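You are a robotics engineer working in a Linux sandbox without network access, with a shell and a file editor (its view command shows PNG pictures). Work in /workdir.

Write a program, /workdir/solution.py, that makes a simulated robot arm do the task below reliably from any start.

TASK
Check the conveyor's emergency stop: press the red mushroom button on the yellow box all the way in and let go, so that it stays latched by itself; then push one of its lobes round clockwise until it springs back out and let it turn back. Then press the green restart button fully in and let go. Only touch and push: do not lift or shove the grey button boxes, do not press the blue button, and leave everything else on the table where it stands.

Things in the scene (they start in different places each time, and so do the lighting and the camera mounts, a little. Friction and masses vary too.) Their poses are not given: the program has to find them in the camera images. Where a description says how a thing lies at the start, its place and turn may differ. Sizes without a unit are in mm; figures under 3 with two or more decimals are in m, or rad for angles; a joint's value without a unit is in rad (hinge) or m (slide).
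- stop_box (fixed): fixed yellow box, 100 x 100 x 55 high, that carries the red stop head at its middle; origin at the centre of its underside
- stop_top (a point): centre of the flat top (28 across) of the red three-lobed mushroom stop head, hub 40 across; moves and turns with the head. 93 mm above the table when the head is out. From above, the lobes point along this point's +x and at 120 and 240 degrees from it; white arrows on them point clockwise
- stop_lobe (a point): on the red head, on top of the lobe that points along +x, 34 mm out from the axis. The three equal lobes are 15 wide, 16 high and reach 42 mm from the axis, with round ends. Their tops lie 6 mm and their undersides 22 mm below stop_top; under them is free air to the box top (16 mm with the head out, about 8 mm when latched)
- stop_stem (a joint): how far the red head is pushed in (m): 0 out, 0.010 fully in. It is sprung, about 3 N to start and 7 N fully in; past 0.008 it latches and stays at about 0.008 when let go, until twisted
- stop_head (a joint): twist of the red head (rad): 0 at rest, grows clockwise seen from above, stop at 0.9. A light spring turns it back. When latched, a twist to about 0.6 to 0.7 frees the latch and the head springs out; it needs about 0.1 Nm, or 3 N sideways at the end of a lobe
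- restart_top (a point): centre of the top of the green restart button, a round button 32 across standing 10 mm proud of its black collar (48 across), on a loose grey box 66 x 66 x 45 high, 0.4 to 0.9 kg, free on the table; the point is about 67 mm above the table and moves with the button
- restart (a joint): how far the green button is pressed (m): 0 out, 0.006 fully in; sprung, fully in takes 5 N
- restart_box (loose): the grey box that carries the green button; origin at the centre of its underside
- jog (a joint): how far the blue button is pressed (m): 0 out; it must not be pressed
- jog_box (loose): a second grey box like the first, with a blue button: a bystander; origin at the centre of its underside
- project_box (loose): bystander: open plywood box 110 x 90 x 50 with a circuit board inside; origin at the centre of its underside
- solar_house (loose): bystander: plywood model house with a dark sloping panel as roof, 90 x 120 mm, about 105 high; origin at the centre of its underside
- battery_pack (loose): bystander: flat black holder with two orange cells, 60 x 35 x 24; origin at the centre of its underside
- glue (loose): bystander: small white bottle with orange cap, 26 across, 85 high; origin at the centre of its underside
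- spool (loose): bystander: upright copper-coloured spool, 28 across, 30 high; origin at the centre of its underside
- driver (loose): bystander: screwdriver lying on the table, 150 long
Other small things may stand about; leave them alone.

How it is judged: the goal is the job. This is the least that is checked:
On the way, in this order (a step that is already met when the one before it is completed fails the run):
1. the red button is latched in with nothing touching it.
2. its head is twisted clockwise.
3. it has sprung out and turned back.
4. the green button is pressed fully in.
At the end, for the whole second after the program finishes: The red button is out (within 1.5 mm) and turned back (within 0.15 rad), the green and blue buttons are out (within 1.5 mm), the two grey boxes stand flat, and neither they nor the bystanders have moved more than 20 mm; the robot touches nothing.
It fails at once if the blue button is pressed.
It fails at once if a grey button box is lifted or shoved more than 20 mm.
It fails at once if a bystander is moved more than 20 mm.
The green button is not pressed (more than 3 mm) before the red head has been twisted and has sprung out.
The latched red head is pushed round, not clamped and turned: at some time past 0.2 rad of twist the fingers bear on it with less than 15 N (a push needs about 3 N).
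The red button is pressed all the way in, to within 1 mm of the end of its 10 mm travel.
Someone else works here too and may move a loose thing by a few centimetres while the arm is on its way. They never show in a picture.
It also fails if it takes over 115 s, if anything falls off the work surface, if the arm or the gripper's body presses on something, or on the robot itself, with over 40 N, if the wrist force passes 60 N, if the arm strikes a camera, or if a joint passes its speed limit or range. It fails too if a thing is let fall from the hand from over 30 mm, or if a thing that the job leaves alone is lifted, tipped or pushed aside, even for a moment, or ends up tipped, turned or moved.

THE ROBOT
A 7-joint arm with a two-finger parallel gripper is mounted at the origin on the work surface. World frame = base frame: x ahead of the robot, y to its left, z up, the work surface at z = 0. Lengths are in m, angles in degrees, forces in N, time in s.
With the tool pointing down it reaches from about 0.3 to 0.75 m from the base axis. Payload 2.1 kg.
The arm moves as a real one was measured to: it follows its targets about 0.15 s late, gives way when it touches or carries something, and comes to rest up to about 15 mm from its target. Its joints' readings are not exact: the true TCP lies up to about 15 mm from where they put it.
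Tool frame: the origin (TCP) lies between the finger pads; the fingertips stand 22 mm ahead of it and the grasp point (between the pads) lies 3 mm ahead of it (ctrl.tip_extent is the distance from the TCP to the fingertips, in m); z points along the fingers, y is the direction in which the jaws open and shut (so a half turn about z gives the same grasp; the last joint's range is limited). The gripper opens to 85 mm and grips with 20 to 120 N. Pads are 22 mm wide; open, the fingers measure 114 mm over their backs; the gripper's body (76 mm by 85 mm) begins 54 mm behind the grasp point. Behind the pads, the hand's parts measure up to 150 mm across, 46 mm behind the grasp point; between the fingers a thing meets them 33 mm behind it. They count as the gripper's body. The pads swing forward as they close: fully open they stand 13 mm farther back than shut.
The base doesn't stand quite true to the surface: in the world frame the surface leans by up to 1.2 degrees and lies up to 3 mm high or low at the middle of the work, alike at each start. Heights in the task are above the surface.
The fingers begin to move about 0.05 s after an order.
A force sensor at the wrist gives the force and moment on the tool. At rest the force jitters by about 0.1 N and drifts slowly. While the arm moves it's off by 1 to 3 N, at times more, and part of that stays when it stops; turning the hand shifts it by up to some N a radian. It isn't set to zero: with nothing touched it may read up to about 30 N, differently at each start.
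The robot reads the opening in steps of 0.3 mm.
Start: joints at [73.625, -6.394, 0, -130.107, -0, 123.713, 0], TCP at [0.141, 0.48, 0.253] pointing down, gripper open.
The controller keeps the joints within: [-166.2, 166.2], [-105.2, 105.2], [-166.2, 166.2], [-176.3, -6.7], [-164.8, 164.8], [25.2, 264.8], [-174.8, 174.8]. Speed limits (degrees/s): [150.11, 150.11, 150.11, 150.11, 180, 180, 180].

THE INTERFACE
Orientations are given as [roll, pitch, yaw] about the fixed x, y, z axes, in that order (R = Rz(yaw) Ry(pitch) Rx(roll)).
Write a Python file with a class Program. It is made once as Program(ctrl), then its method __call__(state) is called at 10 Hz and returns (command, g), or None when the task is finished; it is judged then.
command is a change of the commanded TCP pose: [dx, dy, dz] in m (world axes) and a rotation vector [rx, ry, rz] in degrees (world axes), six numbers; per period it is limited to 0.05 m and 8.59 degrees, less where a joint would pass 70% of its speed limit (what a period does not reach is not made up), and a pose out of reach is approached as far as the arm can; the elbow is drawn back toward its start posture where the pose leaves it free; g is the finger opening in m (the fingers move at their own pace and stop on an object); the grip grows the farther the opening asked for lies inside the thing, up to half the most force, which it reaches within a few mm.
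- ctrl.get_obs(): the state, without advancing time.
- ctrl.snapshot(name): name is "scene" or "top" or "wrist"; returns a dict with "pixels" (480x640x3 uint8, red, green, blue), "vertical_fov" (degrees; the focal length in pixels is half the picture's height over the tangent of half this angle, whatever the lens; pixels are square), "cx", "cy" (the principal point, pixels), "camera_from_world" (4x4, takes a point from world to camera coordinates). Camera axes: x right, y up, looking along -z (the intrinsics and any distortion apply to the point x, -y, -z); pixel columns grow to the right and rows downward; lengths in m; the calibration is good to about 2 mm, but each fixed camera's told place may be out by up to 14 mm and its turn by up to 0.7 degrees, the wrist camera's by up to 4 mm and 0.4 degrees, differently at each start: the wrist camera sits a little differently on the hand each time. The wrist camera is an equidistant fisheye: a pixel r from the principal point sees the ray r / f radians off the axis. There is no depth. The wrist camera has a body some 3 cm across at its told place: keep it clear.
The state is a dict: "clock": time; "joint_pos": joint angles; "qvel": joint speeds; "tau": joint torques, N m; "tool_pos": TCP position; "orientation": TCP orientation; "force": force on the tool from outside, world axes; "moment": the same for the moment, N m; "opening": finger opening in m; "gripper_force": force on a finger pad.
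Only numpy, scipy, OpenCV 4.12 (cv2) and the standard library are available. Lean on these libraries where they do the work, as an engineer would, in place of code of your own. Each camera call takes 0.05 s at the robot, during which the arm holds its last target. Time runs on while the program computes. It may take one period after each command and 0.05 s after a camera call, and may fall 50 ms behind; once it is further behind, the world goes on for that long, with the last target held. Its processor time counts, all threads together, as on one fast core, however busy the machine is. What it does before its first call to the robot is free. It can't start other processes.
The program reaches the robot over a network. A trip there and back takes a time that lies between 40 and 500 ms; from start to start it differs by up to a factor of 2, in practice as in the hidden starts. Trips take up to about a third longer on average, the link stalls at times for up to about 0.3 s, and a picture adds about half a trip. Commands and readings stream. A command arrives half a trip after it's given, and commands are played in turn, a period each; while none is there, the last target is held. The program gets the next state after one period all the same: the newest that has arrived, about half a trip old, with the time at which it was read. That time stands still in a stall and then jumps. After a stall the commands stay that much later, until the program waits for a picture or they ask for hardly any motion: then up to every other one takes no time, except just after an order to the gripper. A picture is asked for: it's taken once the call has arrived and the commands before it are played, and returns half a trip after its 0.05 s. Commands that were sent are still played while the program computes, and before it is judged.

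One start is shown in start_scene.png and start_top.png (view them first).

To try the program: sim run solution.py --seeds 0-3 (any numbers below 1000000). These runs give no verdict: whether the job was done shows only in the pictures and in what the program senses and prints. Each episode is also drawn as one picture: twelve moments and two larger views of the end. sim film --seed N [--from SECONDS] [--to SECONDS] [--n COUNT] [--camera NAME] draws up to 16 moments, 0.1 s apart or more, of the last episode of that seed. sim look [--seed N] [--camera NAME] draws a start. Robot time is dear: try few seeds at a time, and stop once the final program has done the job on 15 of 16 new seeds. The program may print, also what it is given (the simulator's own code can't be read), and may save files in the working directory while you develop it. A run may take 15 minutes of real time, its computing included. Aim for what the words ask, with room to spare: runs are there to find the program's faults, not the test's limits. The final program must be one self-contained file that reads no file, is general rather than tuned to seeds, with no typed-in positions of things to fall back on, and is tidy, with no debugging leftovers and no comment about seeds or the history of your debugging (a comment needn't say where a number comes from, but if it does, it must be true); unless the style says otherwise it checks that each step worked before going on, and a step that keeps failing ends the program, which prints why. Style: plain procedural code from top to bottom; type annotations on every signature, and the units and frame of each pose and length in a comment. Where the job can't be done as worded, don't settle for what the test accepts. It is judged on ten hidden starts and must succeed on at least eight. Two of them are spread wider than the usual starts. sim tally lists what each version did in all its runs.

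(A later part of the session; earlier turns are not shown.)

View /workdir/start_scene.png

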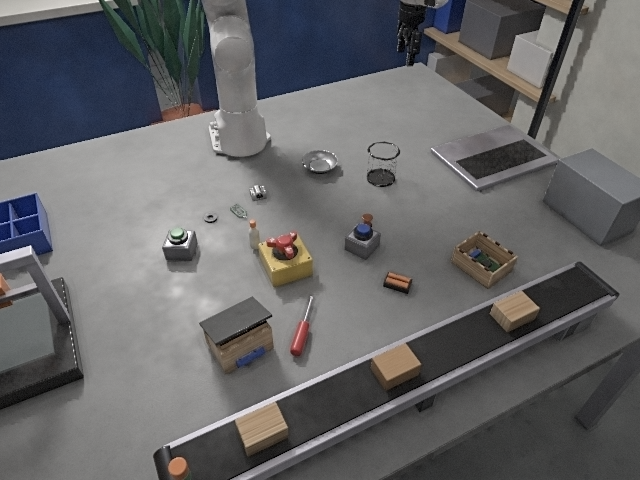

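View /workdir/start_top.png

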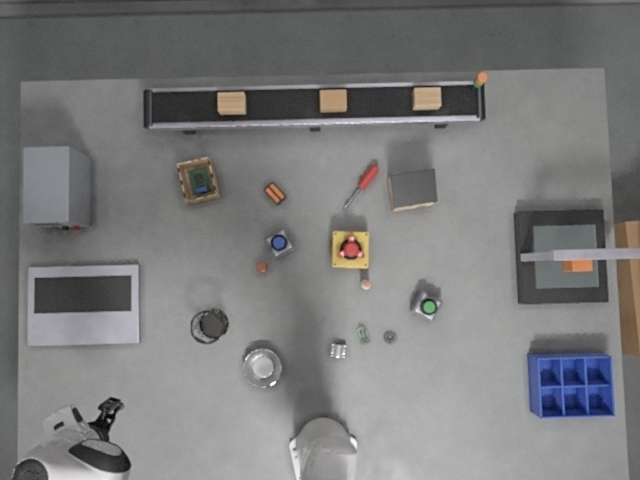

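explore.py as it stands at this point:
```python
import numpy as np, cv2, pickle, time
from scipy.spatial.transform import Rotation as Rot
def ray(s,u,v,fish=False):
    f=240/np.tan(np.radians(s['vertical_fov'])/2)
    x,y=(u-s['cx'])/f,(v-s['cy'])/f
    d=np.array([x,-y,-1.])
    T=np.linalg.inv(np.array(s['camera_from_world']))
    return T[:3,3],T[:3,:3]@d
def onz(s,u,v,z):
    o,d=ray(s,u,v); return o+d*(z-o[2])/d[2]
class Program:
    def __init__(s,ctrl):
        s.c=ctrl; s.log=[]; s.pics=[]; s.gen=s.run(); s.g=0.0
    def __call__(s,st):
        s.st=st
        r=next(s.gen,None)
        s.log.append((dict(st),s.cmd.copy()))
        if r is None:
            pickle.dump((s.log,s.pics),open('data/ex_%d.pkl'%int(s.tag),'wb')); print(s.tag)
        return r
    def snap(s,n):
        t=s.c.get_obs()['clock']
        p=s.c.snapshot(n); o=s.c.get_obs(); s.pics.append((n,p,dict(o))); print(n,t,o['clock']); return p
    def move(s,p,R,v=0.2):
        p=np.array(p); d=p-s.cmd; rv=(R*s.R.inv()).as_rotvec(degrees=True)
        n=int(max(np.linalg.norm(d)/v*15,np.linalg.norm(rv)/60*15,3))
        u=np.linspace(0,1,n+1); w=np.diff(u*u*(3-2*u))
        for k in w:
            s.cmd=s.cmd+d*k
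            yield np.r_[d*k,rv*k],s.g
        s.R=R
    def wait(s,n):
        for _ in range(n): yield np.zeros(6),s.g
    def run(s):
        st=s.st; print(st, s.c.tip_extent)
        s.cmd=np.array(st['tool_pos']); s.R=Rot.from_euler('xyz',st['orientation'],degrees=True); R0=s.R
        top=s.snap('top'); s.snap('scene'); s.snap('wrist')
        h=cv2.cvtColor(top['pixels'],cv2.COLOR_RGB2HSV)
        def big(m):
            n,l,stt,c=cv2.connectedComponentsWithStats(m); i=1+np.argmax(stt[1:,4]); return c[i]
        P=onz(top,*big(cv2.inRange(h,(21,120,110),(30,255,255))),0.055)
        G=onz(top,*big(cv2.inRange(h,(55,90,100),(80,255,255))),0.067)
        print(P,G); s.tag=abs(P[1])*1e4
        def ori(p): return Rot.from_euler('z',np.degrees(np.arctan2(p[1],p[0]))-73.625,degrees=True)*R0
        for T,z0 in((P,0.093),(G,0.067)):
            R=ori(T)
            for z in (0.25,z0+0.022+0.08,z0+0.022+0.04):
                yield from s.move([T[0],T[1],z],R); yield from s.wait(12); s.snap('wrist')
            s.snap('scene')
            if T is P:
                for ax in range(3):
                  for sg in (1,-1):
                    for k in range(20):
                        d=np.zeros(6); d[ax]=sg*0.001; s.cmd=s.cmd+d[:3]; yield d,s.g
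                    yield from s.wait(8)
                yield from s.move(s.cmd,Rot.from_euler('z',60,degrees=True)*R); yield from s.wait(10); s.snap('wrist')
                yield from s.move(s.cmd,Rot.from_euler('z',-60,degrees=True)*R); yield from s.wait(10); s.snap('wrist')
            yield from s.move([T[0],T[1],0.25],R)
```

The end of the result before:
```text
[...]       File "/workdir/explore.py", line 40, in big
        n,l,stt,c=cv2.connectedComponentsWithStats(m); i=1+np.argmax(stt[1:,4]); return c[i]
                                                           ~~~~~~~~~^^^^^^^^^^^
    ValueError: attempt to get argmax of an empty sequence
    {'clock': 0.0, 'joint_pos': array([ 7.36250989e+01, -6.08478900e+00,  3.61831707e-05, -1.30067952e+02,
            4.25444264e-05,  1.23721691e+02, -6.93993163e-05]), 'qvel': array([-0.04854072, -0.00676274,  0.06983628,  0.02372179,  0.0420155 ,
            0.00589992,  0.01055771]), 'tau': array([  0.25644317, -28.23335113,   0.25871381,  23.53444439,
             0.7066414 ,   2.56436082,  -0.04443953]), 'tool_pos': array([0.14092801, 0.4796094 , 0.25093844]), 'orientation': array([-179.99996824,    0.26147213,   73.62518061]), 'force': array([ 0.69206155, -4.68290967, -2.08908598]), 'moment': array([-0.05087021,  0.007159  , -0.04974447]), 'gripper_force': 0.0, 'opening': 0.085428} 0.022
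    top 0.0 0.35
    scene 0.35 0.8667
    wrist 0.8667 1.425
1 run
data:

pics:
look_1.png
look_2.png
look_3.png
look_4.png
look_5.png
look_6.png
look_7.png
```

```bash
cd /workdir; python3 -c "
import cv2,numpy as np
G=[(454,285),(207,296),(432,242),(211,255),(310,208),(351,220)]
Y=[(260,245),(292,234),(210,301),(293,208),(435,236),(419,262)]
rows=[]
for i in range(6):
    a=cv2.imread(f'pics/look_{i+1}.png');h=cv2.cvtColor(a,cv2.COLOR_BGR2HSV)
    u,v=G[i];x,y=Y[i]
    p=h[y-20:y+20,x-20:x+20].reshape(-1,3); m=(p[:,0]>15)&(p[:,0]<35)&(p[:,1]>80)
    print(np.median(h[v-2:v+3,u-2:u+3].reshape(-1,3),0),np.median(h[y-2:y+3,x-2:x+3].reshape(-1,3),0),np.percentile(p[m],[10,50,90],axis=0).tolist())
    rows.append(np.vstack([cv2.resize(a[q-32:q+32,r-32:r+32],None,fx=5,fy=5,interpolation=cv2.INTER_CUBIC) for r,q in (G[i],Y[i])]))
cv2.imwrite('m.png',np.hstack(rows))"
```

View /workdir/m.png

```text
[ 64.  80. 165.] [  0. 141. 230.] [[20.0, 89.0, 142.0], [26.0, 106.0, 213.0], [27.0, 119.0, 229.0]]
[ 65.  94. 148.] [  0. 141. 169.] [[19.0, 90.0, 119.30000000000001], [22.0, 115.0, 169.0], [23.0, 126.0, 195.0]]
[ 65.  92. 170.] [  1. 143. 193.] [[18.0, 93.0, 132.0], [21.0, 116.0, 196.0], [22.0, 129.0, 212.0]]
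[ 65.  95. 154.] [  0. 142. 180.] [[19.0, 90.0, 136.0], [22.0, 115.0, 179.0], [23.0, 124.0, 197.0]]
[ 66. 101. 139.] [  0. 133. 153.] [[19.0, 89.0, 126.0], [23.0, 113.0, 155.0], [23.0, 123.0, 172.0]]
[ 65.  79. 149.] [  1. 127. 182.] [[19.0, 87.2, 124.0], [23.0, 102.0, 181.0], [24.0, 112.0, 196.0]]
```

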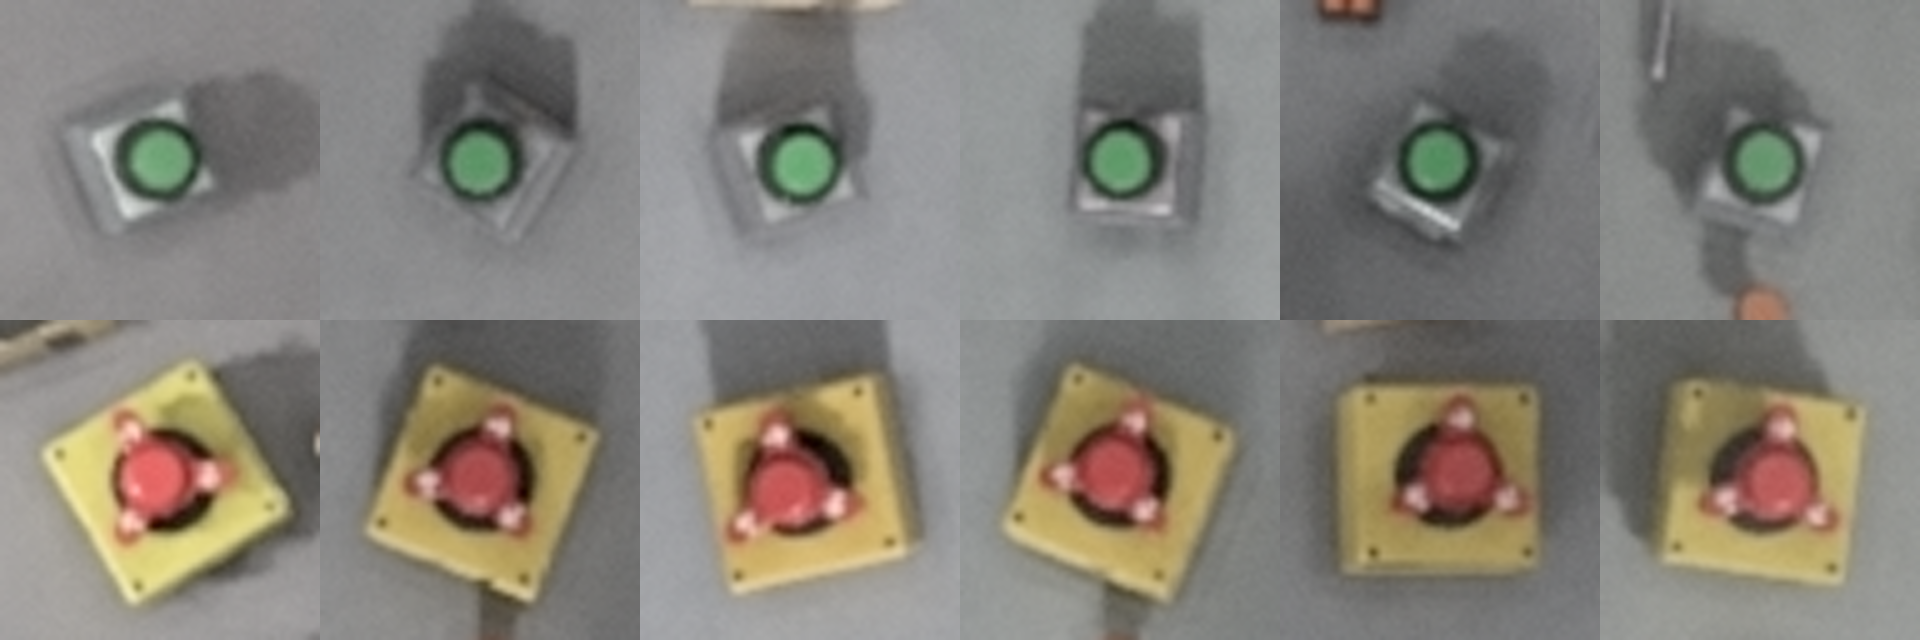

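```bash
cd /workdir; sed -i 's/(21,120,110),(30,255,255)/(21,90,170),(29,255,255)/; s/(55,90,100),(80,255,255)/(55,60,110),(80,255,255)/' explore.py
python3 -c "
import cv2,numpy as np
h=cv2.cvtColor(cv2.imread('pics/look_1.png'),cv2.COLOR_BGR2HSV)
for a,b in (((21,90,170),(29,255,255)),((55,60,110),(80,255,255))):
    n,l,s,c=cv2.connectedComponentsWithStats(cv2.inRange(h,a,b)); i=1+np.argmax(s[1:,4]); print(c[i])
" && sim run explore.py --seeds 1; ls data pics
```

```text
[259.95248869 250.96606335]
[453.78504673 284.25233645]
seed 1: ran (50.12 s)
  peaks (forces smoothed over 0.04 s; joint_speed as a share of its limit): {'wrist_N': 1.82, 'joint_speed': 0.34}
  printed:
    {'clock': 0.0, 'joint_pos': array([ 7.36250989e+01, -6.08478900e+00,  3.61831707e-05, -1.30067952e+02,
            4.25444264e-05,  1.23721691e+02, -6.93993163e-05]), 'qvel': array([-0.04854072, -0.00676274,  0.06983628,  0.02372179,  0.0420155 ,
            0.00589992,  0.01055771]), 'tau': array([  0.25644317, -28.23335113,   0.25871381,  23.53444439,
             0.7066414 ,   2.56436082,  -0.04443953]), 'tool_pos': array([0.14092801, 0.4796094 , 0.25093844]), 'orientation': array([-179.99996824,    0.26147213,   73.62518061]), 'force': array([ 0.69206155, -4.68290967, -2.08908598]), 'moment': array([-0.05087021,  0.007159  , -0.04974447]), 'gripper_force': 0.0, 'opening': 0.085428} 0.022
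    top 0.0 0.35
    scene 0.35 0.8667
    wrist 0.8667 1.425
    [0.53168779 0.18454282 0.055     ] [ 0.43132519 -0.33547042  0.067     ]
    wrist 6.2167 6.7583
    wrist 8.3583 8.9167
    wrist 10.4083 10.9417
    scene 10.9417 11.4583
    wrist 30.6583 31.2083
    wrist 35.1083 35.625
    wrist 42.1333 42.725
    wrist 44.5167 45.0667
    wrist 46.5583 47.0833
    scene 47.0833 47.6
    1845.4281637833458
seed 1 drawn, picture: /workdir/pics/film_2_1.png
1 run
data:
ex_1845.pkl

pics:
film_2_1.png
look_1.png
look_2.png
look_3.png
look_4.png
look_5.png
look_6.png
look_7.png
```

```bash
cd /workdir; cat > an.py <<'E'
import pickle,numpy as np,cv2
from scipy.spatial.transform import Rotation as Rot
np.set_printoptions(precision=4,suppress=True,linewidth=170)
log,pics=pickle.load(open('data/ex_1845.pkl','rb'))
ims=[]
for n,p,o in pics:
    T=np.linalg.inv(p['camera_from_world'])
    if n=='wrist':
        R=Rot.from_euler('xyz',o['orientation'],degrees=True).as_matrix()
        print(p['vertical_fov'],p['cx'],p['cy'],R.T@(T[:3,3]-o['tool_pos']),o['tool_pos'],o['orientation'],o['opening'])
        Rc=R.T@T[:3,:3]
    else: print(n,{k:v for k,v in p.items() if k not in('pixels','camera_from_world')},T[:3,3])
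    ims.append(p['pixels'][:,:,::-1])
print(Rc,pics[2][1].keys())
i=[ims[k] for k in (3,4,5,6,7,8,9,10,11)]
cv2.imwrite('m.png',np.vstack([np.hstack(i[k:k+3]) for k in (0,3,6)]))
for st,c in log[::2]:
    print('%.2f'%st['clock'],c*1000,((st['tool_pos']-c)*1000).round(1),st['orientation'].round(1),st['force'].round(1))
E
python3 an.py; python3 -c "import matplotlib"
```

View /workdir/m.png

```text
top {'vertical_fov': 50.511906776307725, 'cx': 320.1492923615714, 'cy': 242.0458492823954} [0.4327 0.0044 1.4364]
scene {'vertical_fov': 51.53184267558545, 'cx': 317.6028725436106, 'cy': 235.61690029949017} [ 1.2668 -0.4087  0.8469]
58.216955955877594 319.37622221584706 240.3693388633379 [-0.0775 -0.0244 -0.1205] [0.1409 0.4796 0.2509] [179.9998   0.2609  73.6253] 0.085428
58.216955955877594 319.37622221584706 240.3693388633379 [-0.0775 -0.0244 -0.1205] [0.5329 0.184  0.2487] [179.4214  -1.0976  19.2885] 0.0
58.216955955877594 319.37622221584706 240.3693388633379 [-0.0775 -0.0244 -0.1205] [0.5314 0.1832 0.1922] [179.3402   0.879   19.1923] 0.0
58.216955955877594 319.37622221584706 240.3693388633379 [-0.0775 -0.0244 -0.1205] [0.5307 0.1833 0.1518] [179.4543   0.8684  19.2378] 0.0
scene {'vertical_fov': 51.53184267558545, 'cx': 317.6028725436106, 'cy': 235.61690029949017} [ 1.2668 -0.4087  0.8469]
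58.216955955877594 319.37622221584706 240.3693388633379 [-0.0774 -0.0244 -0.1205] [0.5299 0.1862 0.1563] [-179.0391   -0.0176   78.0794] 0.0
58.216955955877594 319.37622221584706 240.3693388633379 [-0.0772 -0.0242 -0.1205] [0.5312 0.1827 0.1564] [179.0185  -0.0664 -39.3814] 0.0
58.216955955877594 319.37622221584706 240.3693388633379 [-0.0775 -0.0244 -0.1205] [ 0.4286 -0.336   0.2494] [179.1819  -0.3848 -38.1271] 0.0
58.216955955877594 319.37622221584706 240.3693388633379 [-0.0775 -0.0244 -0.1205] [ 0.4295 -0.3363  0.1658] [179.2258   1.0854 -38.4371] 0.0
58.216955955877594 319.37622221584706 240.3693388633379 [-0.0775 -0.0244 -0.1205] [ 0.4294 -0.3359  0.1257] [179.322    0.8033 -38.3835] 0.0
scene {'vertical_fov': 51.53184267558545, 'cx': 317.6028725436106, 'cy': 235.61690029949017} [ 1.2668 -0.4087  0.8469]
[[-0.0004 -0.9519 -0.3064]
 [-1.      0.0003  0.0002]
 [-0.0001  0.3064 -0.9519]] dict_keys(['pixels', 'vertical_fov', 'cx', 'cy', 'camera_from_world'])
0.00 [141.8158 478.939  250.9363] [-0.9  0.7  0. ] [-180.     0.3   73.6] [ 0.7 -4.7 -2.1]
1.61 [148.6166 473.8037 250.92  ] [-7.7  5.8  0. ] [180.    0.3  73.6] [ 0.6 -4.7 -2.1]
1.82 [161.4476 464.1149 250.8892] [-20.5  15.5   0.1] [-180.     0.3   73.6] [ 0.6 -4.5 -2.1]
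2.02 [179.5048 450.4797 250.8458] [-38.4  29.1   0.1] [-180.     0.3   73.6] [ 0.3 -4.5 -2.1]
2.22 [201.9842 433.5053 250.7918] [-54.4  43.9  -0.1] [-180.     0.3   72.8] [ 0.8 -4.3 -2.4]
2.42 [228.0818 413.7987 250.7291] [-64.4  55.3  -2.5] [-179.9    0.6   70.7] [ 0.3 -4.7 -2.1]
2.62 [256.9934 391.9672 250.6597] [-75.1  64.5  -2.8] [-179.7    0.7   68.2] [ 1.  -4.  -0.9]
2.82 [287.9152 368.6179 250.5854] [-82.9  69.9  -2. ] [-179.6    0.8   65. ] [-0.3 -4.9 -1. ]
3.01 [320.043  344.3579 250.5083] [-89.4  74.2  -1.7] [-179.6    0.8   61.6] [-0.7 -4.3 -2.2]
3.22 [352.5728 319.7943 250.4302] [-91.3  75.   -1.5] [-179.7    0.8   57.3] [ 0.8 -4.3 -2.8]
3.41 [384.7006 295.5343 250.353 ] [-93.5  76.   -1.2] [-179.7    0.8   53.1] [ 1.  -5.  -1.9]
3.62 [415.6224 272.185  250.2787] [-91.2  70.7  -1.6] [-179.7    0.9   48.1] [ 0.5 -4.8 -3.5]
3.81 [444.534  250.3535 250.2093] [-94.1  66.8  -1.2] [-179.6    0.8   43.8] [ 0.2 -5.1 -2.3]
4.03 [470.6316 230.647  250.1466] [-88.3  58.8   2. ] [-179.5    0.4   38.9] [-1.5 -4.4 -2.4]
4.22 [493.111  213.6725 250.0926] [-80.3  52.2   1.8] [-179.8    0.2   34.7] [ 0.2 -5.4 -2.7]
4.42 [511.1682 200.0374 250.0493] [-68.6  43.8   1.2] [179.6   0.1  30.9] [-0.3 -5.7 -1.1]
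4.60 [523.9992 190.3485 250.0185] [-57.8  35.8   1.1] [179.2  -0.1  27.9] [ 0.6 -5.3 -1.2]
4.83 [530.8    185.2132 250.0021] [-38.7  22.8   0.7] [179.1  -0.4  24.3] [-0.3 -4.4 -2.5]
5.02 [531.6878 184.5428 250.    ] [-21.6  11.3   0.2] [179.1  -0.7  21.9] [-0.6 -5.4 -1.3]
5.21 [531.6878 184.5428 250.    ] [-8.   2.3 -0.3] [179.1  -0.9  20.2] [-0.2 -4.7 -2.2]
5.42 [531.6878 184.5428 250.    ] [ 0.2 -2.2 -0.8] [179.1  -1.1  19.2] [-0.4 -5.1 -2.4]
5.60 [531.6878 184.5428 250.    ] [ 1.3 -1.7 -1.1] [179.1  -1.1  19.2] [-0.8 -4.5 -2.2]
5.83 [531.6878 184.5428 250.    ] [ 1.2 -1.1 -1.1] [179.2  -1.1  19.3] [-0.7 -5.  -1.9]
6.02 [531.6878 184.5428 250.    ] [ 1.3 -1.1 -1.2] [179.2  -1.1  19.3] [-0.8 -4.7 -2.1]
6.22 [531.6878 184.5428 241.4063] [ 1.2 -0.9  7.4] [179.3  -1.1  19.3] [-0.9 -4.7 -2. ]
6.96 [531.6878 184.5428 203.5938] [ 1.3 -0.6 45.1] [179.4  -1.1  19.3] [-0.7 -4.6 -2. ]
7.17 [531.6878 184.5428 195.    ] [ 1.3 -0.5 53.7] [179.4  -1.1  19.3] [-0.6 -4.8 -2. ]
7.37 [531.6878 184.5428 195.    ] [-0.6 -1.5 45.4] [179.3  -0.2  19.3] [-1.1 -5.   0.5]
7.57 [531.6878 184.5428 195.    ] [-3.4 -3.2  7.6] [179.    1.2  19.2] [-1.3 -5.3 -3.4]
7.75 [531.6878 184.5428 195.    ] [-1.1 -2.6 -6.5] [178.9   1.3  19.2] [-0.8 -5.3 -1.7]
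7.97 [531.6878 184.5428 195.    ] [ 0.  -2.2 -2.8] [179.    0.9  19.2] [-0.2 -4.9 -1.7]
8.16 [531.6878 184.5428 195.    ] [-0.  -1.9 -2.5] [179.1   0.9  19.2] [-0.2 -4.7 -2.1]
8.36 [531.6878 184.5428 184.6296] [-0.1 -1.7  7.7] [179.2   0.9  19.2] [-0.4 -5.  -1.9]
9.11 [531.6878 184.5428 155.    ] [-0.3 -1.3 37.2] [179.3   0.9  19.2] [-0.5 -4.9 -2. ]
9.31 [531.6878 184.5428 155.    ] [-0.3 -1.3 37.2] [179.3   0.9  19.2] [-0.6 -4.7 -1.9]
9.52 [531.6878 184.5428 155.    ] [-2.2 -2.  28.2] [179.3   1.   19.2] [-0.8 -4.6 -0.2]
9.72 [531.6878 184.5428 155.    ] [-3.5 -2.8 -1.8] [179.1   1.3  19.3] [-0.  -4.7 -3. ]
9.91 [531.6878 184.5428 155.    ] [-1.4 -2.1 -4.5] [179.2   1.   19.3] [-0.7 -4.8 -2.1]
10.11 [531.6878 184.5428 155.    ] [-0.7 -1.8 -3.1] [179.2   0.9  19.2] [-0.6 -4.8 -1.8]
10.32 [531.6878 184.5428 155.    ] [-0.8 -1.6 -3.1] [179.3   0.9  19.2] [-0.3 -5.  -2. ]
11.57 [533.6878 184.5428 155.    ] [-3.  -1.2 -3.2] [179.5   0.9  19.2] [-0.3 -4.9 -2.2]
11.75 [535.6878 184.5428 155.    ] [-4.9 -1.2 -3.2] [179.5   0.9  19.2] [-0.2 -4.7 -2. ]
11.97 [537.6878 184.5428 155.    ] [-6.9 -1.3 -3.2] [179.5   0.9  19.2] [-0.2 -5.1 -2.1]
12.15 [539.6878 184.5428 155.    ] [-7.8 -1.5 -2.4] [179.5   0.8  19.2] [-0.5 -4.8 -2.3]
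12.35 [541.6878 184.5428 155.    ] [-8.4 -1.6 -1.3] [179.5   0.6  19.1] [-0.4 -5.  -2.1]
12.55 [543.6878 184.5428 155.    ] [-9.2 -1.7 -0.3] [179.6   0.5  19. ] [-0.5 -4.7 -1.7]
12.76 [545.6878 184.5428 155.    ] [-9.9 -1.7  0.7] [179.6   0.3  19. ] [-1.  -4.7 -1.6]
12.96 [547.6878 184.5428 155.    ] [-10.1  -1.7   1.1] [179.6   0.2  18.9] [-0.5 -4.6 -1.8]
13.16 [549.6878 184.5428 155.    ] [-9.8 -1.5  0.8] [179.6   0.1  18.9] [-0.9 -4.8 -2. ]
13.37 [551.6878 184.5428 155.    ] [-9.5 -1.3  0.7] [179.6   0.   18.8] [-0.4 -4.6 -1.9]
13.57 [551.6878 184.5428 155.    ] [-7.2 -1.2  0.7] [179.7  -0.1  18.7] [-0.6 -4.9 -1.9]
13.77 [551.6878 184.5428 155.    ] [-5.  -1.   0.6] [179.7  -0.1  18.7] [-0.4 -4.7 -2.2]
13.97 [551.6878 184.5428 155.    ] [-2.9 -0.9  0.5] [179.7  -0.2  18.6] [-0.8 -4.6 -2.2]
14.16 [551.6878 184.5428 155.    ] [-2.6 -0.6  0.2] [179.7  -0.2  18.6] [-0.6 -4.6 -1.9]
14.37 [549.6878 184.5428 155.    ] [-0.6 -0.5  0.2] [179.7  -0.2  18.6] [-0.7 -4.7 -2.1]
14.57 [547.6878 184.5428 155.    ] [ 1.4 -0.5  0.2] [179.8  -0.2  18.6] [-0.9 -4.8 -2. ]
14.77 [545.6878 184.5428 155.    ] [ 3.4 -0.4  0.2] [179.8  -0.2  18.6] [-0.5 -4.7 -2.1]
14.96 [543.6878 184.5428 155.    ] [5.2 0.2 0.2] [179.8  -0.2  18.7] [-0.7 -4.8 -2.1]
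15.16 [541.6878 184.5428 155.    ] [6.9 0.9 0.2] [179.8  -0.2  18.8] [-0.7 -4.9 -2. ]
15.37 [539.6878 184.5428 155.    ] [8.6 1.5 0.1] [179.8  -0.2  18.8] [-0.4 -5.2 -1.9]
15.57 [537.6878 184.5428 155.    ] [ 9.3  1.7 -1. ] [179.9  -0.1  18.9] [-0.6 -4.8 -2.3]
15.77 [535.6878 184.5428 155.    ] [ 9.9  2.  -2.1] [179.9   0.1  18.9] [-0.4 -4.5 -2.4]
15.96 [533.6878 184.5428 155.    ] [10.7  2.2 -3.1] [179.9   0.2  19. ] [-0.7 -4.9 -1.8]
16.16 [531.6878 184.5428 155.    ] [11.1  2.3 -3.8] [179.9   0.3  19. ] [-0.5 -4.7 -2. ]
16.37 [531.6878 184.5428 155.    ] [ 8.9  2.3 -3.6] [179.9   0.4  19.1] [-0.5 -4.9 -2.1]
16.56 [531.6878 184.5428 155.    ] [ 6.6  2.1 -3.4] [179.9   0.5  19.2] [-0.4 -4.8 -2.4]
16.77 [531.6878 184.5428 155.    ] [ 4.4  2.  -3.3] [180.    0.6  19.2] [-0.5 -4.9 -2. ]
16.97 [531.6878 184.5428 155.    ] [ 4.   1.9 -3.1] [180.    0.6  19.2] [-0.4 -4.9 -2. ]
17.17 [531.6878 186.5428 155.    ] [ 4.  -0.1 -3.1] [180.    0.6  19.2] [-0.5 -5.  -2.1]
17.37 [531.6878 188.5428 155.    ] [ 3.9 -2.1 -3.1] [180.    0.6  19.2] [-0.3 -4.9 -2.2]
17.57 [531.6878 190.5428 155.    ] [ 3.9 -3.9 -3.1] [180.    0.6  19.2] [-0.5 -4.8 -2. ]
17.77 [531.6878 192.5428 155.    ] [ 3.3 -4.2 -3.1] [-180.     0.6   19.4] [-0.7 -4.7 -2.1]
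17.97 [531.6878 194.5428 155.    ] [ 2.7 -4.5 -3.1] [-179.9    0.6   19.6] [-0.3 -4.7 -2.1]
18.17 [531.6878 196.5428 155.    ] [ 2.1 -4.9 -3.1] [-179.9    0.6   19.7] [-0.5 -5.  -1.9]
18.36 [531.6878 198.5428 155.    ] [ 1.6 -5.4 -3.1] [-179.9    0.6   19.9] [-0.4 -5.  -1.9]
18.57 [531.6878 200.5428 155.    ] [ 1.  -5.8 -3.1] [-179.8    0.6   20.1] [-0.7 -5.1 -1.8]
18.77 [531.6878 202.5428 155.    ] [ 0.4 -6.2 -3.1] [-179.8    0.6   20.2] [-0.3 -4.8 -2. ]
18.96 [531.6878 204.5428 155.    ] [-0.2 -6.7 -3.1] [-179.8    0.6   20.3] [-0.2 -5.2 -2.1]
19.16 [531.6878 204.5428 155.    ] [-0.8 -5.1 -3.1] [-179.7    0.6   20.3] [-0.7 -5.3 -2.2]
19.37 [531.6878 204.5428 155.    ] [-1.1 -3.3 -2.9] [-179.7    0.6   20.3] [-0.2 -5.2 -2.2]
19.57 [531.6878 204.5428 155.    ] [-1.3 -1.6 -2.5] [-179.7    0.5   20.3] [-0.4 -5.  -2.1]
19.77 [531.6878 204.5428 155.    ] [-1.4 -1.4 -2.4] [-179.7    0.5   20.3] [-0.5 -5.1 -2.3]
19.96 [531.6878 202.5428 155.    ] [-1.4  0.6 -2.4] [-179.7    0.5   20.3] [-0.6 -5.  -2.1]
20.17 [531.6878 200.5428 155.    ] [-1.4  2.6 -2.4] [-179.7    0.5   20.3] [-0.6 -5.  -2.3]
20.37 [531.6878 198.5428 155.    ] [-1.4  4.6 -2.5] [-179.7    0.5   20.3] [-0.5 -5.2 -2.2]
20.57 [531.6878 196.5428 155.    ] [-1.4  6.6 -2.4] [-179.7    0.5   20.3] [-0.5 -5.1 -2.2]
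20.77 [531.6878 194.5428 155.    ] [-1.   7.6 -2.4] [-179.7    0.5   20.2] [-0.6 -5.1 -2. ]
20.96 [531.6878 192.5428 155.    ] [-0.3  7.9 -2.5] [-179.7    0.5   20. ] [-0.5 -4.7 -2.2]
21.17 [531.6878 190.5428 155.    ] [ 0.3  8.2 -2.5] [-179.8    0.5   19.9] [-0.4 -4.8 -2.3]
21.34 [531.6878 188.5428 155.    ] [ 0.9  8.7 -2.5] [-179.8    0.5   19.7] [-0.6 -4.6 -2.1]
21.57 [531.6878 186.5428 155.    ] [ 1.6  8.8 -2.5] [-179.8    0.5   19.5] [-0.6 -4.9 -1.9]
21.76 [531.6878 184.5428 155.    ] [ 2.2  9.1 -2.5] [-179.8    0.5   19.3] [-0.5 -4.6 -1.9]
21.95 [531.6878 184.5428 155.    ] [ 2.8  7.5 -2.5] [-179.8    0.5   19.1] [-0.5 -4.7 -2.2]
22.17 [531.6878 184.5428 155.    ] [ 3.1  5.5 -2.8] [-179.8    0.6   18.9] [-0.3 -4.5 -2.1]
22.36 [531.6878 184.5428 155.    ] [ 3.3  3.8 -3.1] [-179.8    0.6   18.8] [-0.5 -4.8 -1.9]
22.56 [531.6878 184.5428 155.    ] [ 3.3  3.6 -3.1] [-179.8    0.6   18.8] [-0.4 -4.7 -1.8]
22.77 [531.6878 184.5428 157.    ] [ 3.3  3.6 -5.1] [-179.8    0.6   18.8] [-0.5 -4.6 -1.8]
22.96 [531.6878 184.5428 159.    ] [ 3.3  3.6 -7.1] [-179.8    0.6   18.8] [-0.6 -4.5 -1.8]
23.17 [531.6878 184.5428 161.    ] [ 3.3  3.6 -9.1] [-179.8    0.6   18.8] [-0.4 -4.7 -1.9]
23.36 [531.6878 184.5428 163.    ] [ 3.8  3.8 -9.5] [-179.8    0.4   18.8] [-0.8 -4.8 -1.9]
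23.54 [531.6878 184.5428 165.    ] [ 4.4  4.  -9.4] [-179.8    0.2   18.8] [-0.5 -4.5 -2.2]
23.77 [531.6878 184.5428 167.    ] [ 5.   4.2 -9.3] [-179.8    0.    18.8] [-0.3 -4.8 -2.2]
23.97 [531.6878 184.5428 169.    ] [ 5.6  4.4 -9.5] [-179.8   -0.2   18.8] [-0.2 -4.3 -2. ]
24.16 [531.6878 184.5428 171.    ] [ 6.1  4.6 -9.6] [-179.8   -0.4   18.8] [-0.8 -4.8 -2. ]
24.36 [531.6878 184.5428 173.    ] [ 6.6  4.8 -9.7] [-179.8   -0.5   18.8] [-0.6 -5.  -2.4]
24.56 [531.6878 184.5428 175.    ] [ 7.2  5.  -9.8] [-179.8   -0.7   18.8] [-0.7 -4.7 -2.3]
24.76 [531.6878 184.5428 175.    ] [ 7.5  5.1 -8. ] [-179.8   -0.9   18.8] [-0.2 -4.5 -2.5]
24.96 [531.6878 184.5428 175.    ] [ 7.2  5.  -6. ] [-179.8   -0.9   18.8] [-0.2 -4.7 -2.4]
25.16 [531.6878 184.5428 175.    ] [ 7.   4.9 -4.1] [-179.8   -0.9   18.8] [-0.2 -4.7 -2.1]
25.36 [531.6878 184.5428 175.    ] [ 6.8  4.9 -3.7] [-179.8   -0.9   18.8] [-0.5 -4.6 -2.1]
25.55 [531.6878 184.5428 173.    ] [ 6.8  4.9 -1.7] [-179.8   -0.9   18.8] [-0.5 -4.7 -2.2]
25.77 [531.6878 184.5428 171.    ] [6.8 4.9 0.3] [-179.8   -0.9   18.8] [-0.4 -4.5 -2. ]
25.97 [531.6878 184.5428 169.    ] [6.8 4.9 2.3] [-179.8   -0.9   18.8] [-0.4 -4.5 -2.1]
26.16 [531.6878 184.5428 167.    ] [6.2 4.7 3.6] [-179.8   -0.8   18.8] [-0.5 -4.9 -2.2]
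26.34 [531.6878 184.5428 165.    ] [4.9 4.2 4.4] [-179.8   -0.6   18.8] [-0.2 -4.6 -2.2]
26.57 [531.6878 184.5428 163.    ] [3.6 3.8 5.1] [-179.8   -0.5   18.8] [-0.4 -4.7 -2.3]
26.77 [531.6878 184.5428 161.    ] [2.4 3.3 5.9] [-179.8   -0.3   18.8] [-0.4 -5.  -1.6]
26.96 [531.6878 184.5428 159.    ] [1.3 2.9 6.8] [-179.8   -0.2   18.8] [-0.5 -4.7 -1.9]
27.16 [531.6878 184.5428 157.    ] [0.4 2.6 7.1] [-179.8    0.    18.8] [-0.2 -4.9 -1.9]
27.35 [531.6878 184.5428 155.    ] [-0.1  2.4  7.2] [-179.8    0.2   18.8] [-0.5 -4.8 -1.7]
27.54 [531.6878 184.5428 155.    ] [-0.6  2.2  5.3] [-179.8    0.4   18.8] [-0.2 -4.8 -1.8]
27.77 [531.6878 184.5428 155.    ] [-1.2  1.9  3.3] [-179.8    0.6   18.8] [-0.6 -4.7 -1.8]
27.97 [531.6878 184.5428 155.    ] [-1.7  1.7  1.5] [-179.8    0.8   18.8] [-0.4 -4.6 -2.1]
28.15 [531.6878 184.5428 155.    ] [-1.8  1.7  1.2] [-179.8    0.8   18.8] [-0.2 -4.6 -1.9]
28.36 [531.6878 184.5428 155.    ] [-1.8  1.7  1.2] [-179.8    0.8   18.8] [-0.2 -4.7 -2. ]
28.56 [531.6878 184.5428 155.    ] [-1.8  1.7  1.2] [-179.8    0.8   18.8] [-0.2 -4.9 -2. ]
28.77 [531.6878 184.5428 155.    ] [-1.8  1.7  1.2] [-179.8    0.8   18.8] [-0.2 -4.8 -1.8]
28.97 [531.6878 184.5428 155.    ] [-1.8  1.5  1.2] [-179.8    0.8   21.7] [-0.4 -4.9 -1.9]
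29.17 [531.6878 184.5428 155.    ] [-1.6  1.1  1.2] [-179.6    0.8   29.5] [-0.4 -4.6 -1.9]
29.37 [531.6878 184.5428 155.    ] [-1.7  1.5  1.2] [-179.3    0.6   40.6] [ 0.2 -4.1 -2. ]
29.56 [531.6878 184.5428 155.    ] [-1.8  1.6  1.3] [-179.1    0.4   52.5] [ 1.3 -4.8 -2.3]
29.77 [531.6878 184.5428 155.    ] [-1.8  1.7  1.4] [-179.     0.2   64.6] [-0.  -4.6 -2. ]
29.97 [531.6878 184.5428 155.    ] [-1.8  1.7  1.4] [-179.     0.    73.2] [ 1.3 -4.2 -1.7]
30.17 [531.6878 184.5428 155.    ] [-1.8  1.7  1.4] [-179.    -0.    77.2] [ 0.8 -4.5 -2.2]
30.35 [531.6878 184.5428 155.    ] [-1.8  1.7  1.3] [-179.    -0.    77.9] [ 1.  -4.5 -2.1]
30.56 [531.6878 184.5428 155.    ] [-1.8  1.7  1.3] [-179.   -0.   78.] [ 1.  -4.2 -2. ]
31.31 [531.6878 184.5428 155.    ] [-1.8  1.7  1.3] [-179.    -0.    78.1] [ 1.  -4.4 -2.1]
31.50 [531.6878 184.5428 155.    ] [-1.8  1.7  1.3] [-179.    -0.    78.1] [ 0.8 -4.3 -2. ]
31.71 [531.6878 184.5428 155.    ] [-1.8  1.7  1.3] [-179.    -0.    78.1] [ 1.1 -4.2 -2.2]
31.88 [531.6878 184.5428 155.    ] [-1.5  1.   1.3] [-179.    -0.    77.9] [ 0.8 -4.5 -2. ]
32.11 [531.6878 184.5428 155.    ] [-1.1 -0.4  1.3] [-179.1    0.1   74. ] [ 0.7 -4.6 -2.4]
32.30 [531.6878 184.5428 155.    ] [-1.2 -0.2  1.2] [-179.2    0.3   67.7] [ 0.7 -4.5 -1.9]
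32.51 [531.6878 184.5428 155.    ] [-1.  -0.7  1.1] [-179.4    0.6   58.5] [ 0.7 -5.1 -2. ]
32.71 [531.6878 184.5428 155.    ] [-0.8 -1.2  1.1] [-179.7    0.8   48.2] [-0.2 -5.1 -2.1]
32.91 [531.6878 184.5428 155.    ] [-0.7 -1.7  1.1] [179.9   0.9  36.7] [ 0.1 -4.1 -0.9]
33.11 [531.6878 184.5428 155.    ] [-0.6 -2.   1.1] [179.6   0.9  24.6] [-0.9 -4.9 -2.2]
33.28 [531.6878 184.5428 155.    ] [-0.5 -2.1  1.2] [179.4   0.8  13.8] [ 0.3 -5.2 -1.4]
33.50 [531.6878 184.5428 155.    ] [-0.4 -2.2  1.3] [179.2   0.6   0.8] [-1.2 -4.5 -1.7]
33.71 [531.6878 184.5428 155.    ] [-0.4 -2.3  1.4] [179.1   0.4 -10.9] [-0.6 -3.  -1.9]
33.91 [531.6878 184.5428 155.    ] [-0.3 -2.3  1.5] [179.    0.2 -20.8] [-1.9 -4.5 -1.8]
34.11 [531.6878 184.5428 155.    ] [-0.3 -2.4  1.5] [179.    0.1 -29. ] [-1.9 -4.  -2.4]
34.31 [531.6878 184.5428 155.    ] [-0.3 -2.4  1.5] [179.   -0.  -34.9] [-1.8 -4.1 -2. ]
34.50 [531.6878 184.5428 155.    ] [-0.3 -2.4  1.5] [179.   -0.1 -38.2] [-1.1 -3.7 -1.9]
34.70 [531.6878 184.5428 155.    ] [-0.3 -2.4  1.5] [179.   -0.1 -39.1] [-1.5 -3.8 -1.8]
34.91 [531.6878 184.5428 155.    ] [-0.3 -2.4  1.5] [179.   -0.1 -39.3] [-1.4 -3.7 -1.9]
35.11 [531.6878 184.5428 156.3848] [-0.3 -2.4  0.1] [179.   -0.1 -39.3] [-1.4 -3.7 -1.9]
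35.83 [531.6878 184.5428 166.2172] [-0.4 -2.  -9.8] [179.   -0.1 -39.4] [-1.5 -3.6 -1.8]
36.03 [531.6878 184.5428 182.6968] [ -0.5  -2.  -26.3] [179.   -0.1 -39.4] [-1.5 -3.8 -1.9]
36.23 [531.6878 184.5428 202.5   ] [ -0.8  -0.9 -46.1] [179.1   0.  -39.1] [-1.5 -3.9 -2.2]
36.42 [531.6878 184.5428 222.3032] [  2.    1.5 -59.6] [179.7  -0.2 -34. ] [-0.5 -4.7 -2.5]
36.62 [531.6878 184.5428 238.7828] [  5.8   2.8 -59.9] [-179.3   -0.8  -25.3] [-2.  -4.3 -2.6]
36.83 [531.6878 184.5428 248.6152] [  5.6   3.6 -48.1] [-179.2   -1.   -13. ] [-2.4 -5.  -3.9]
37.03 [531.4932 183.5347 250.    ] [  5.4   4.8 -28.2] [-179.2   -1.1   -0.3] [-1.9 -5.  -1.6]
37.23 [529.9976 175.7852 250.    ] [  6.5  12.6 -12.9] [-179.4   -1.2    9.6] [-0.8 -4.8 -1.6]
37.41 [527.1619 161.0927 250.    ] [ 8.9 27.4 -4.5] [-179.5   -1.2   15.7] [-0.5 -3.9 -1. ]
37.63 [523.1487 140.2989 250.    ] [12.6 46.9 -3.4] [-179.5   -1.    17.7] [-0.3 -4.2 -2.1]
37.83 [518.1203 114.2452 250.    ] [18.7 65.9 -3.5] [-179.5   -0.8   17.1] [-0.6 -4.3 -1.7]
38.02 [512.2392  83.7732 250.    ] [24.4 82.  -3.5] [-179.6   -0.5   15.7] [-0.8 -4.2 -2. ]
38.23 [505.6679  49.7246 250.    ] [26.3 91.3 -3.3] [-179.6   -0.2   13.4] [ 0.4 -4.4 -2.5]
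38.43 [498.5686  12.9408 250.    ] [ 27.4 100.   -2.8] [-179.6    0.1   10.8] [-1.  -2.8 -1.1]
38.62 [491.1039 -25.7365 250.    ] [ 28.6 109.2  -2.6] [-179.6    0.4    7.9] [ 0.  -4.3 -2.4]
38.83 [483.4361 -65.4657 250.    ] [ 28.4 111.9  -2.3] [-179.7    0.7    4.2] [ 0.3 -4.7 -1.7]
39.02 [ 475.7278 -105.4054  250.    ] [ 27.9 113.9  -2. ] [-179.7    0.8    0.2] [-1.9 -2.9 -2.1]
39.23 [ 468.1412 -144.7139  250.    ] [ 26.9 113.7  -1.7] [-179.7    0.9   -4. ] [-1.3 -2.9 -1.4]
39.42 [ 460.8389 -182.5496  250.    ] [ 25.6 111.3  -1.4] [-179.7    1.    -8.4] [-1.4 -3.4 -2.7]
39.63 [ 453.9833 -218.071   250.    ] [ 23.4 105.2  -1.3] [-179.8    0.9  -13.1] [-0.5 -5.  -2.2]
39.83 [ 447.7367 -250.4365  250.    ] [19.  99.4 -1.6] [-179.7    1.   -17.6] [-1.9 -3.7 -1.7]
40.03 [ 442.2617 -278.8045  250.    ] [13.  92.5 -0.7] [-179.6    0.8  -21.9] [-0.1 -5.3 -3. ]
40.23 [ 437.7206 -302.3335  250.    ] [ 9.9 86.4  1.6] [-179.6    0.4  -25.3] [-1.3 -3.6 -2.1]
40.43 [ 434.2759 -320.1818  250.    ] [ 9.  79.2  1.1] [-179.9    0.4  -28.1] [-0.8 -3.8 -2.1]
40.62 [ 432.0899 -331.508   250.    ] [ 4.7 59.   0.9] [179.6   0.2 -31.3] [-1.3 -4.7 -2.8]
40.83 [ 431.3252 -335.4704  250.    ] [ 1.2 37.8  0.7] [179.2  -0.  -33.9] [-0.8 -3.4 -1.4]
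41.02 [ 431.3252 -335.4704  250.    ] [-1.7 19.   0.3] [179.1  -0.2 -35.9] [-1.4 -3.4 -1.8]
41.22 [ 431.3252 -335.4704  250.    ] [-3.7  5.1 -0. ] [179.1  -0.3 -37.5] [-1.  -4.3 -2.1]
41.43 [ 431.3252 -335.4704  250.    ] [-3.6 -0.8 -0.4] [179.1  -0.4 -38.2] [-1.8 -3.9 -1.7]
41.62 [ 431.3252 -335.4704  250.    ] [-2.8 -0.6 -0.5] [179.1  -0.4 -38.1] [-1.6 -3.6 -2.1]
41.83 [ 431.3252 -335.4704  250.    ] [-2.8 -0.5 -0.5] [179.1  -0.4 -38.1] [-1.6 -3.8 -1.8]
42.03 [ 431.3252 -335.4704  250.    ] [-2.8 -0.6 -0.6] [179.1  -0.4 -38.1] [-1.4 -3.7 -1.9]
42.80 [ 431.3252 -335.4704  229.    ] [-2.7 -0.5 20.4] [179.2  -0.4 -38.1] [-1.5 -3.9 -1.9]
43.02 [ 431.3252 -335.4704  190.    ] [-2.7 -0.5 59.4] [179.2  -0.4 -38.1] [-1.7 -3.8 -1.9]
43.21 [ 431.3252 -335.4704  169.    ] [-2.8 -0.4 79.7] [179.2  -0.3 -38.1] [-1.7 -3.4 -1.6]
43.42 [ 431.3252 -335.4704  169.    ] [-4.4  0.6 58.9] [179.1   0.8 -38.3] [-2.  -4.9 -0.6]
43.62 [ 431.3252 -335.4704  169.    ] [-4.7  0.7 14.8] [178.9   1.3 -38.4] [-0.8 -4.1 -2.2]
43.82 [ 431.3252 -335.4704  169.    ] [-3.1 -0.9 -4.3] [178.8   1.3 -38.4] [-0.8 -4.  -2.8]
44.02 [ 431.3252 -335.4704  169.    ] [-2.3 -1.5 -3.1] [178.9   1.1 -38.4] [-1.4 -3.8 -1.6]
44.22 [ 431.3252 -335.4704  169.    ] [-2.1 -1.4 -3. ] [179.    1.1 -38.4] [-1.4 -4.  -1.7]
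44.42 [ 431.3252 -335.4704  169.    ] [-2.  -1.2 -3. ] [179.    1.1 -38.4] [-1.5 -3.7 -1.9]
45.16 [ 431.3252 -335.4704  139.3704] [-1.8 -0.8 26.4] [179.2   1.1 -38.4] [-1.4 -4.  -1.9]
45.34 [ 431.3252 -335.4704  129.    ] [-1.8 -0.8 36.8] [179.2   1.1 -38.4] [-1.4 -4.  -1.9]
45.56 [ 431.3252 -335.4704  129.    ] [-1.9 -0.6 36.1] [179.2   1.1 -38.4] [-0.9 -4.4 -0.6]
45.77 [ 431.3252 -335.4704  129.    ] [-5.   1.5 10.9] [179.1   1.1 -38.4] [-2.  -4.2 -2.4]
45.97 [ 431.3252 -335.4704  129.    ] [-4.2  0.6 -5.7] [179.    1.1 -38.3] [-1.3 -3.8 -2.8]
46.16 [ 431.3252 -335.4704  129.    ] [-2.3 -0.8 -3.3] [179.1   0.8 -38.4] [-1.4 -3.9 -1.6]
46.37 [ 431.3252 -335.4704  129.    ] [-2.1 -0.8 -3.2] [179.2   0.8 -38.4] [-1.4 -3.9 -2. ]
46.56 [ 431.3252 -335.4704  133.1495] [-2.1 -0.6 -7.4] [179.2   0.8 -38.4] [-1.6 -4.  -2. ]
47.78 [ 431.3252 -335.4704  160.3704] [ -1.9  -0.4 -34.7] [179.3   0.8 -38.4] [-1.7 -4.  -1.9]
47.99 [ 431.3252 -335.4704  199.5418] [ -1.9  -0.4 -73.9] [179.3   0.8 -38.4] [-1.4 -4.  -2. ]
48.18 [ 431.3252 -335.4704  234.7298] [   0.4   -1.9 -104.5] [179.4   0.3 -38.4] [-0.8 -3.7 -3.5]
48.38 [ 431.3252 -335.4704  250.    ] [  6.2  -5.7 -94. ] [179.5  -1.1 -38.4] [-1.9 -2.9 -3.6]
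Traceback (most recent call last):
  File "<string>", line 1, in <module>
    import matplotlib
ModuleNotFoundError: No module named 'matplotlib'
```

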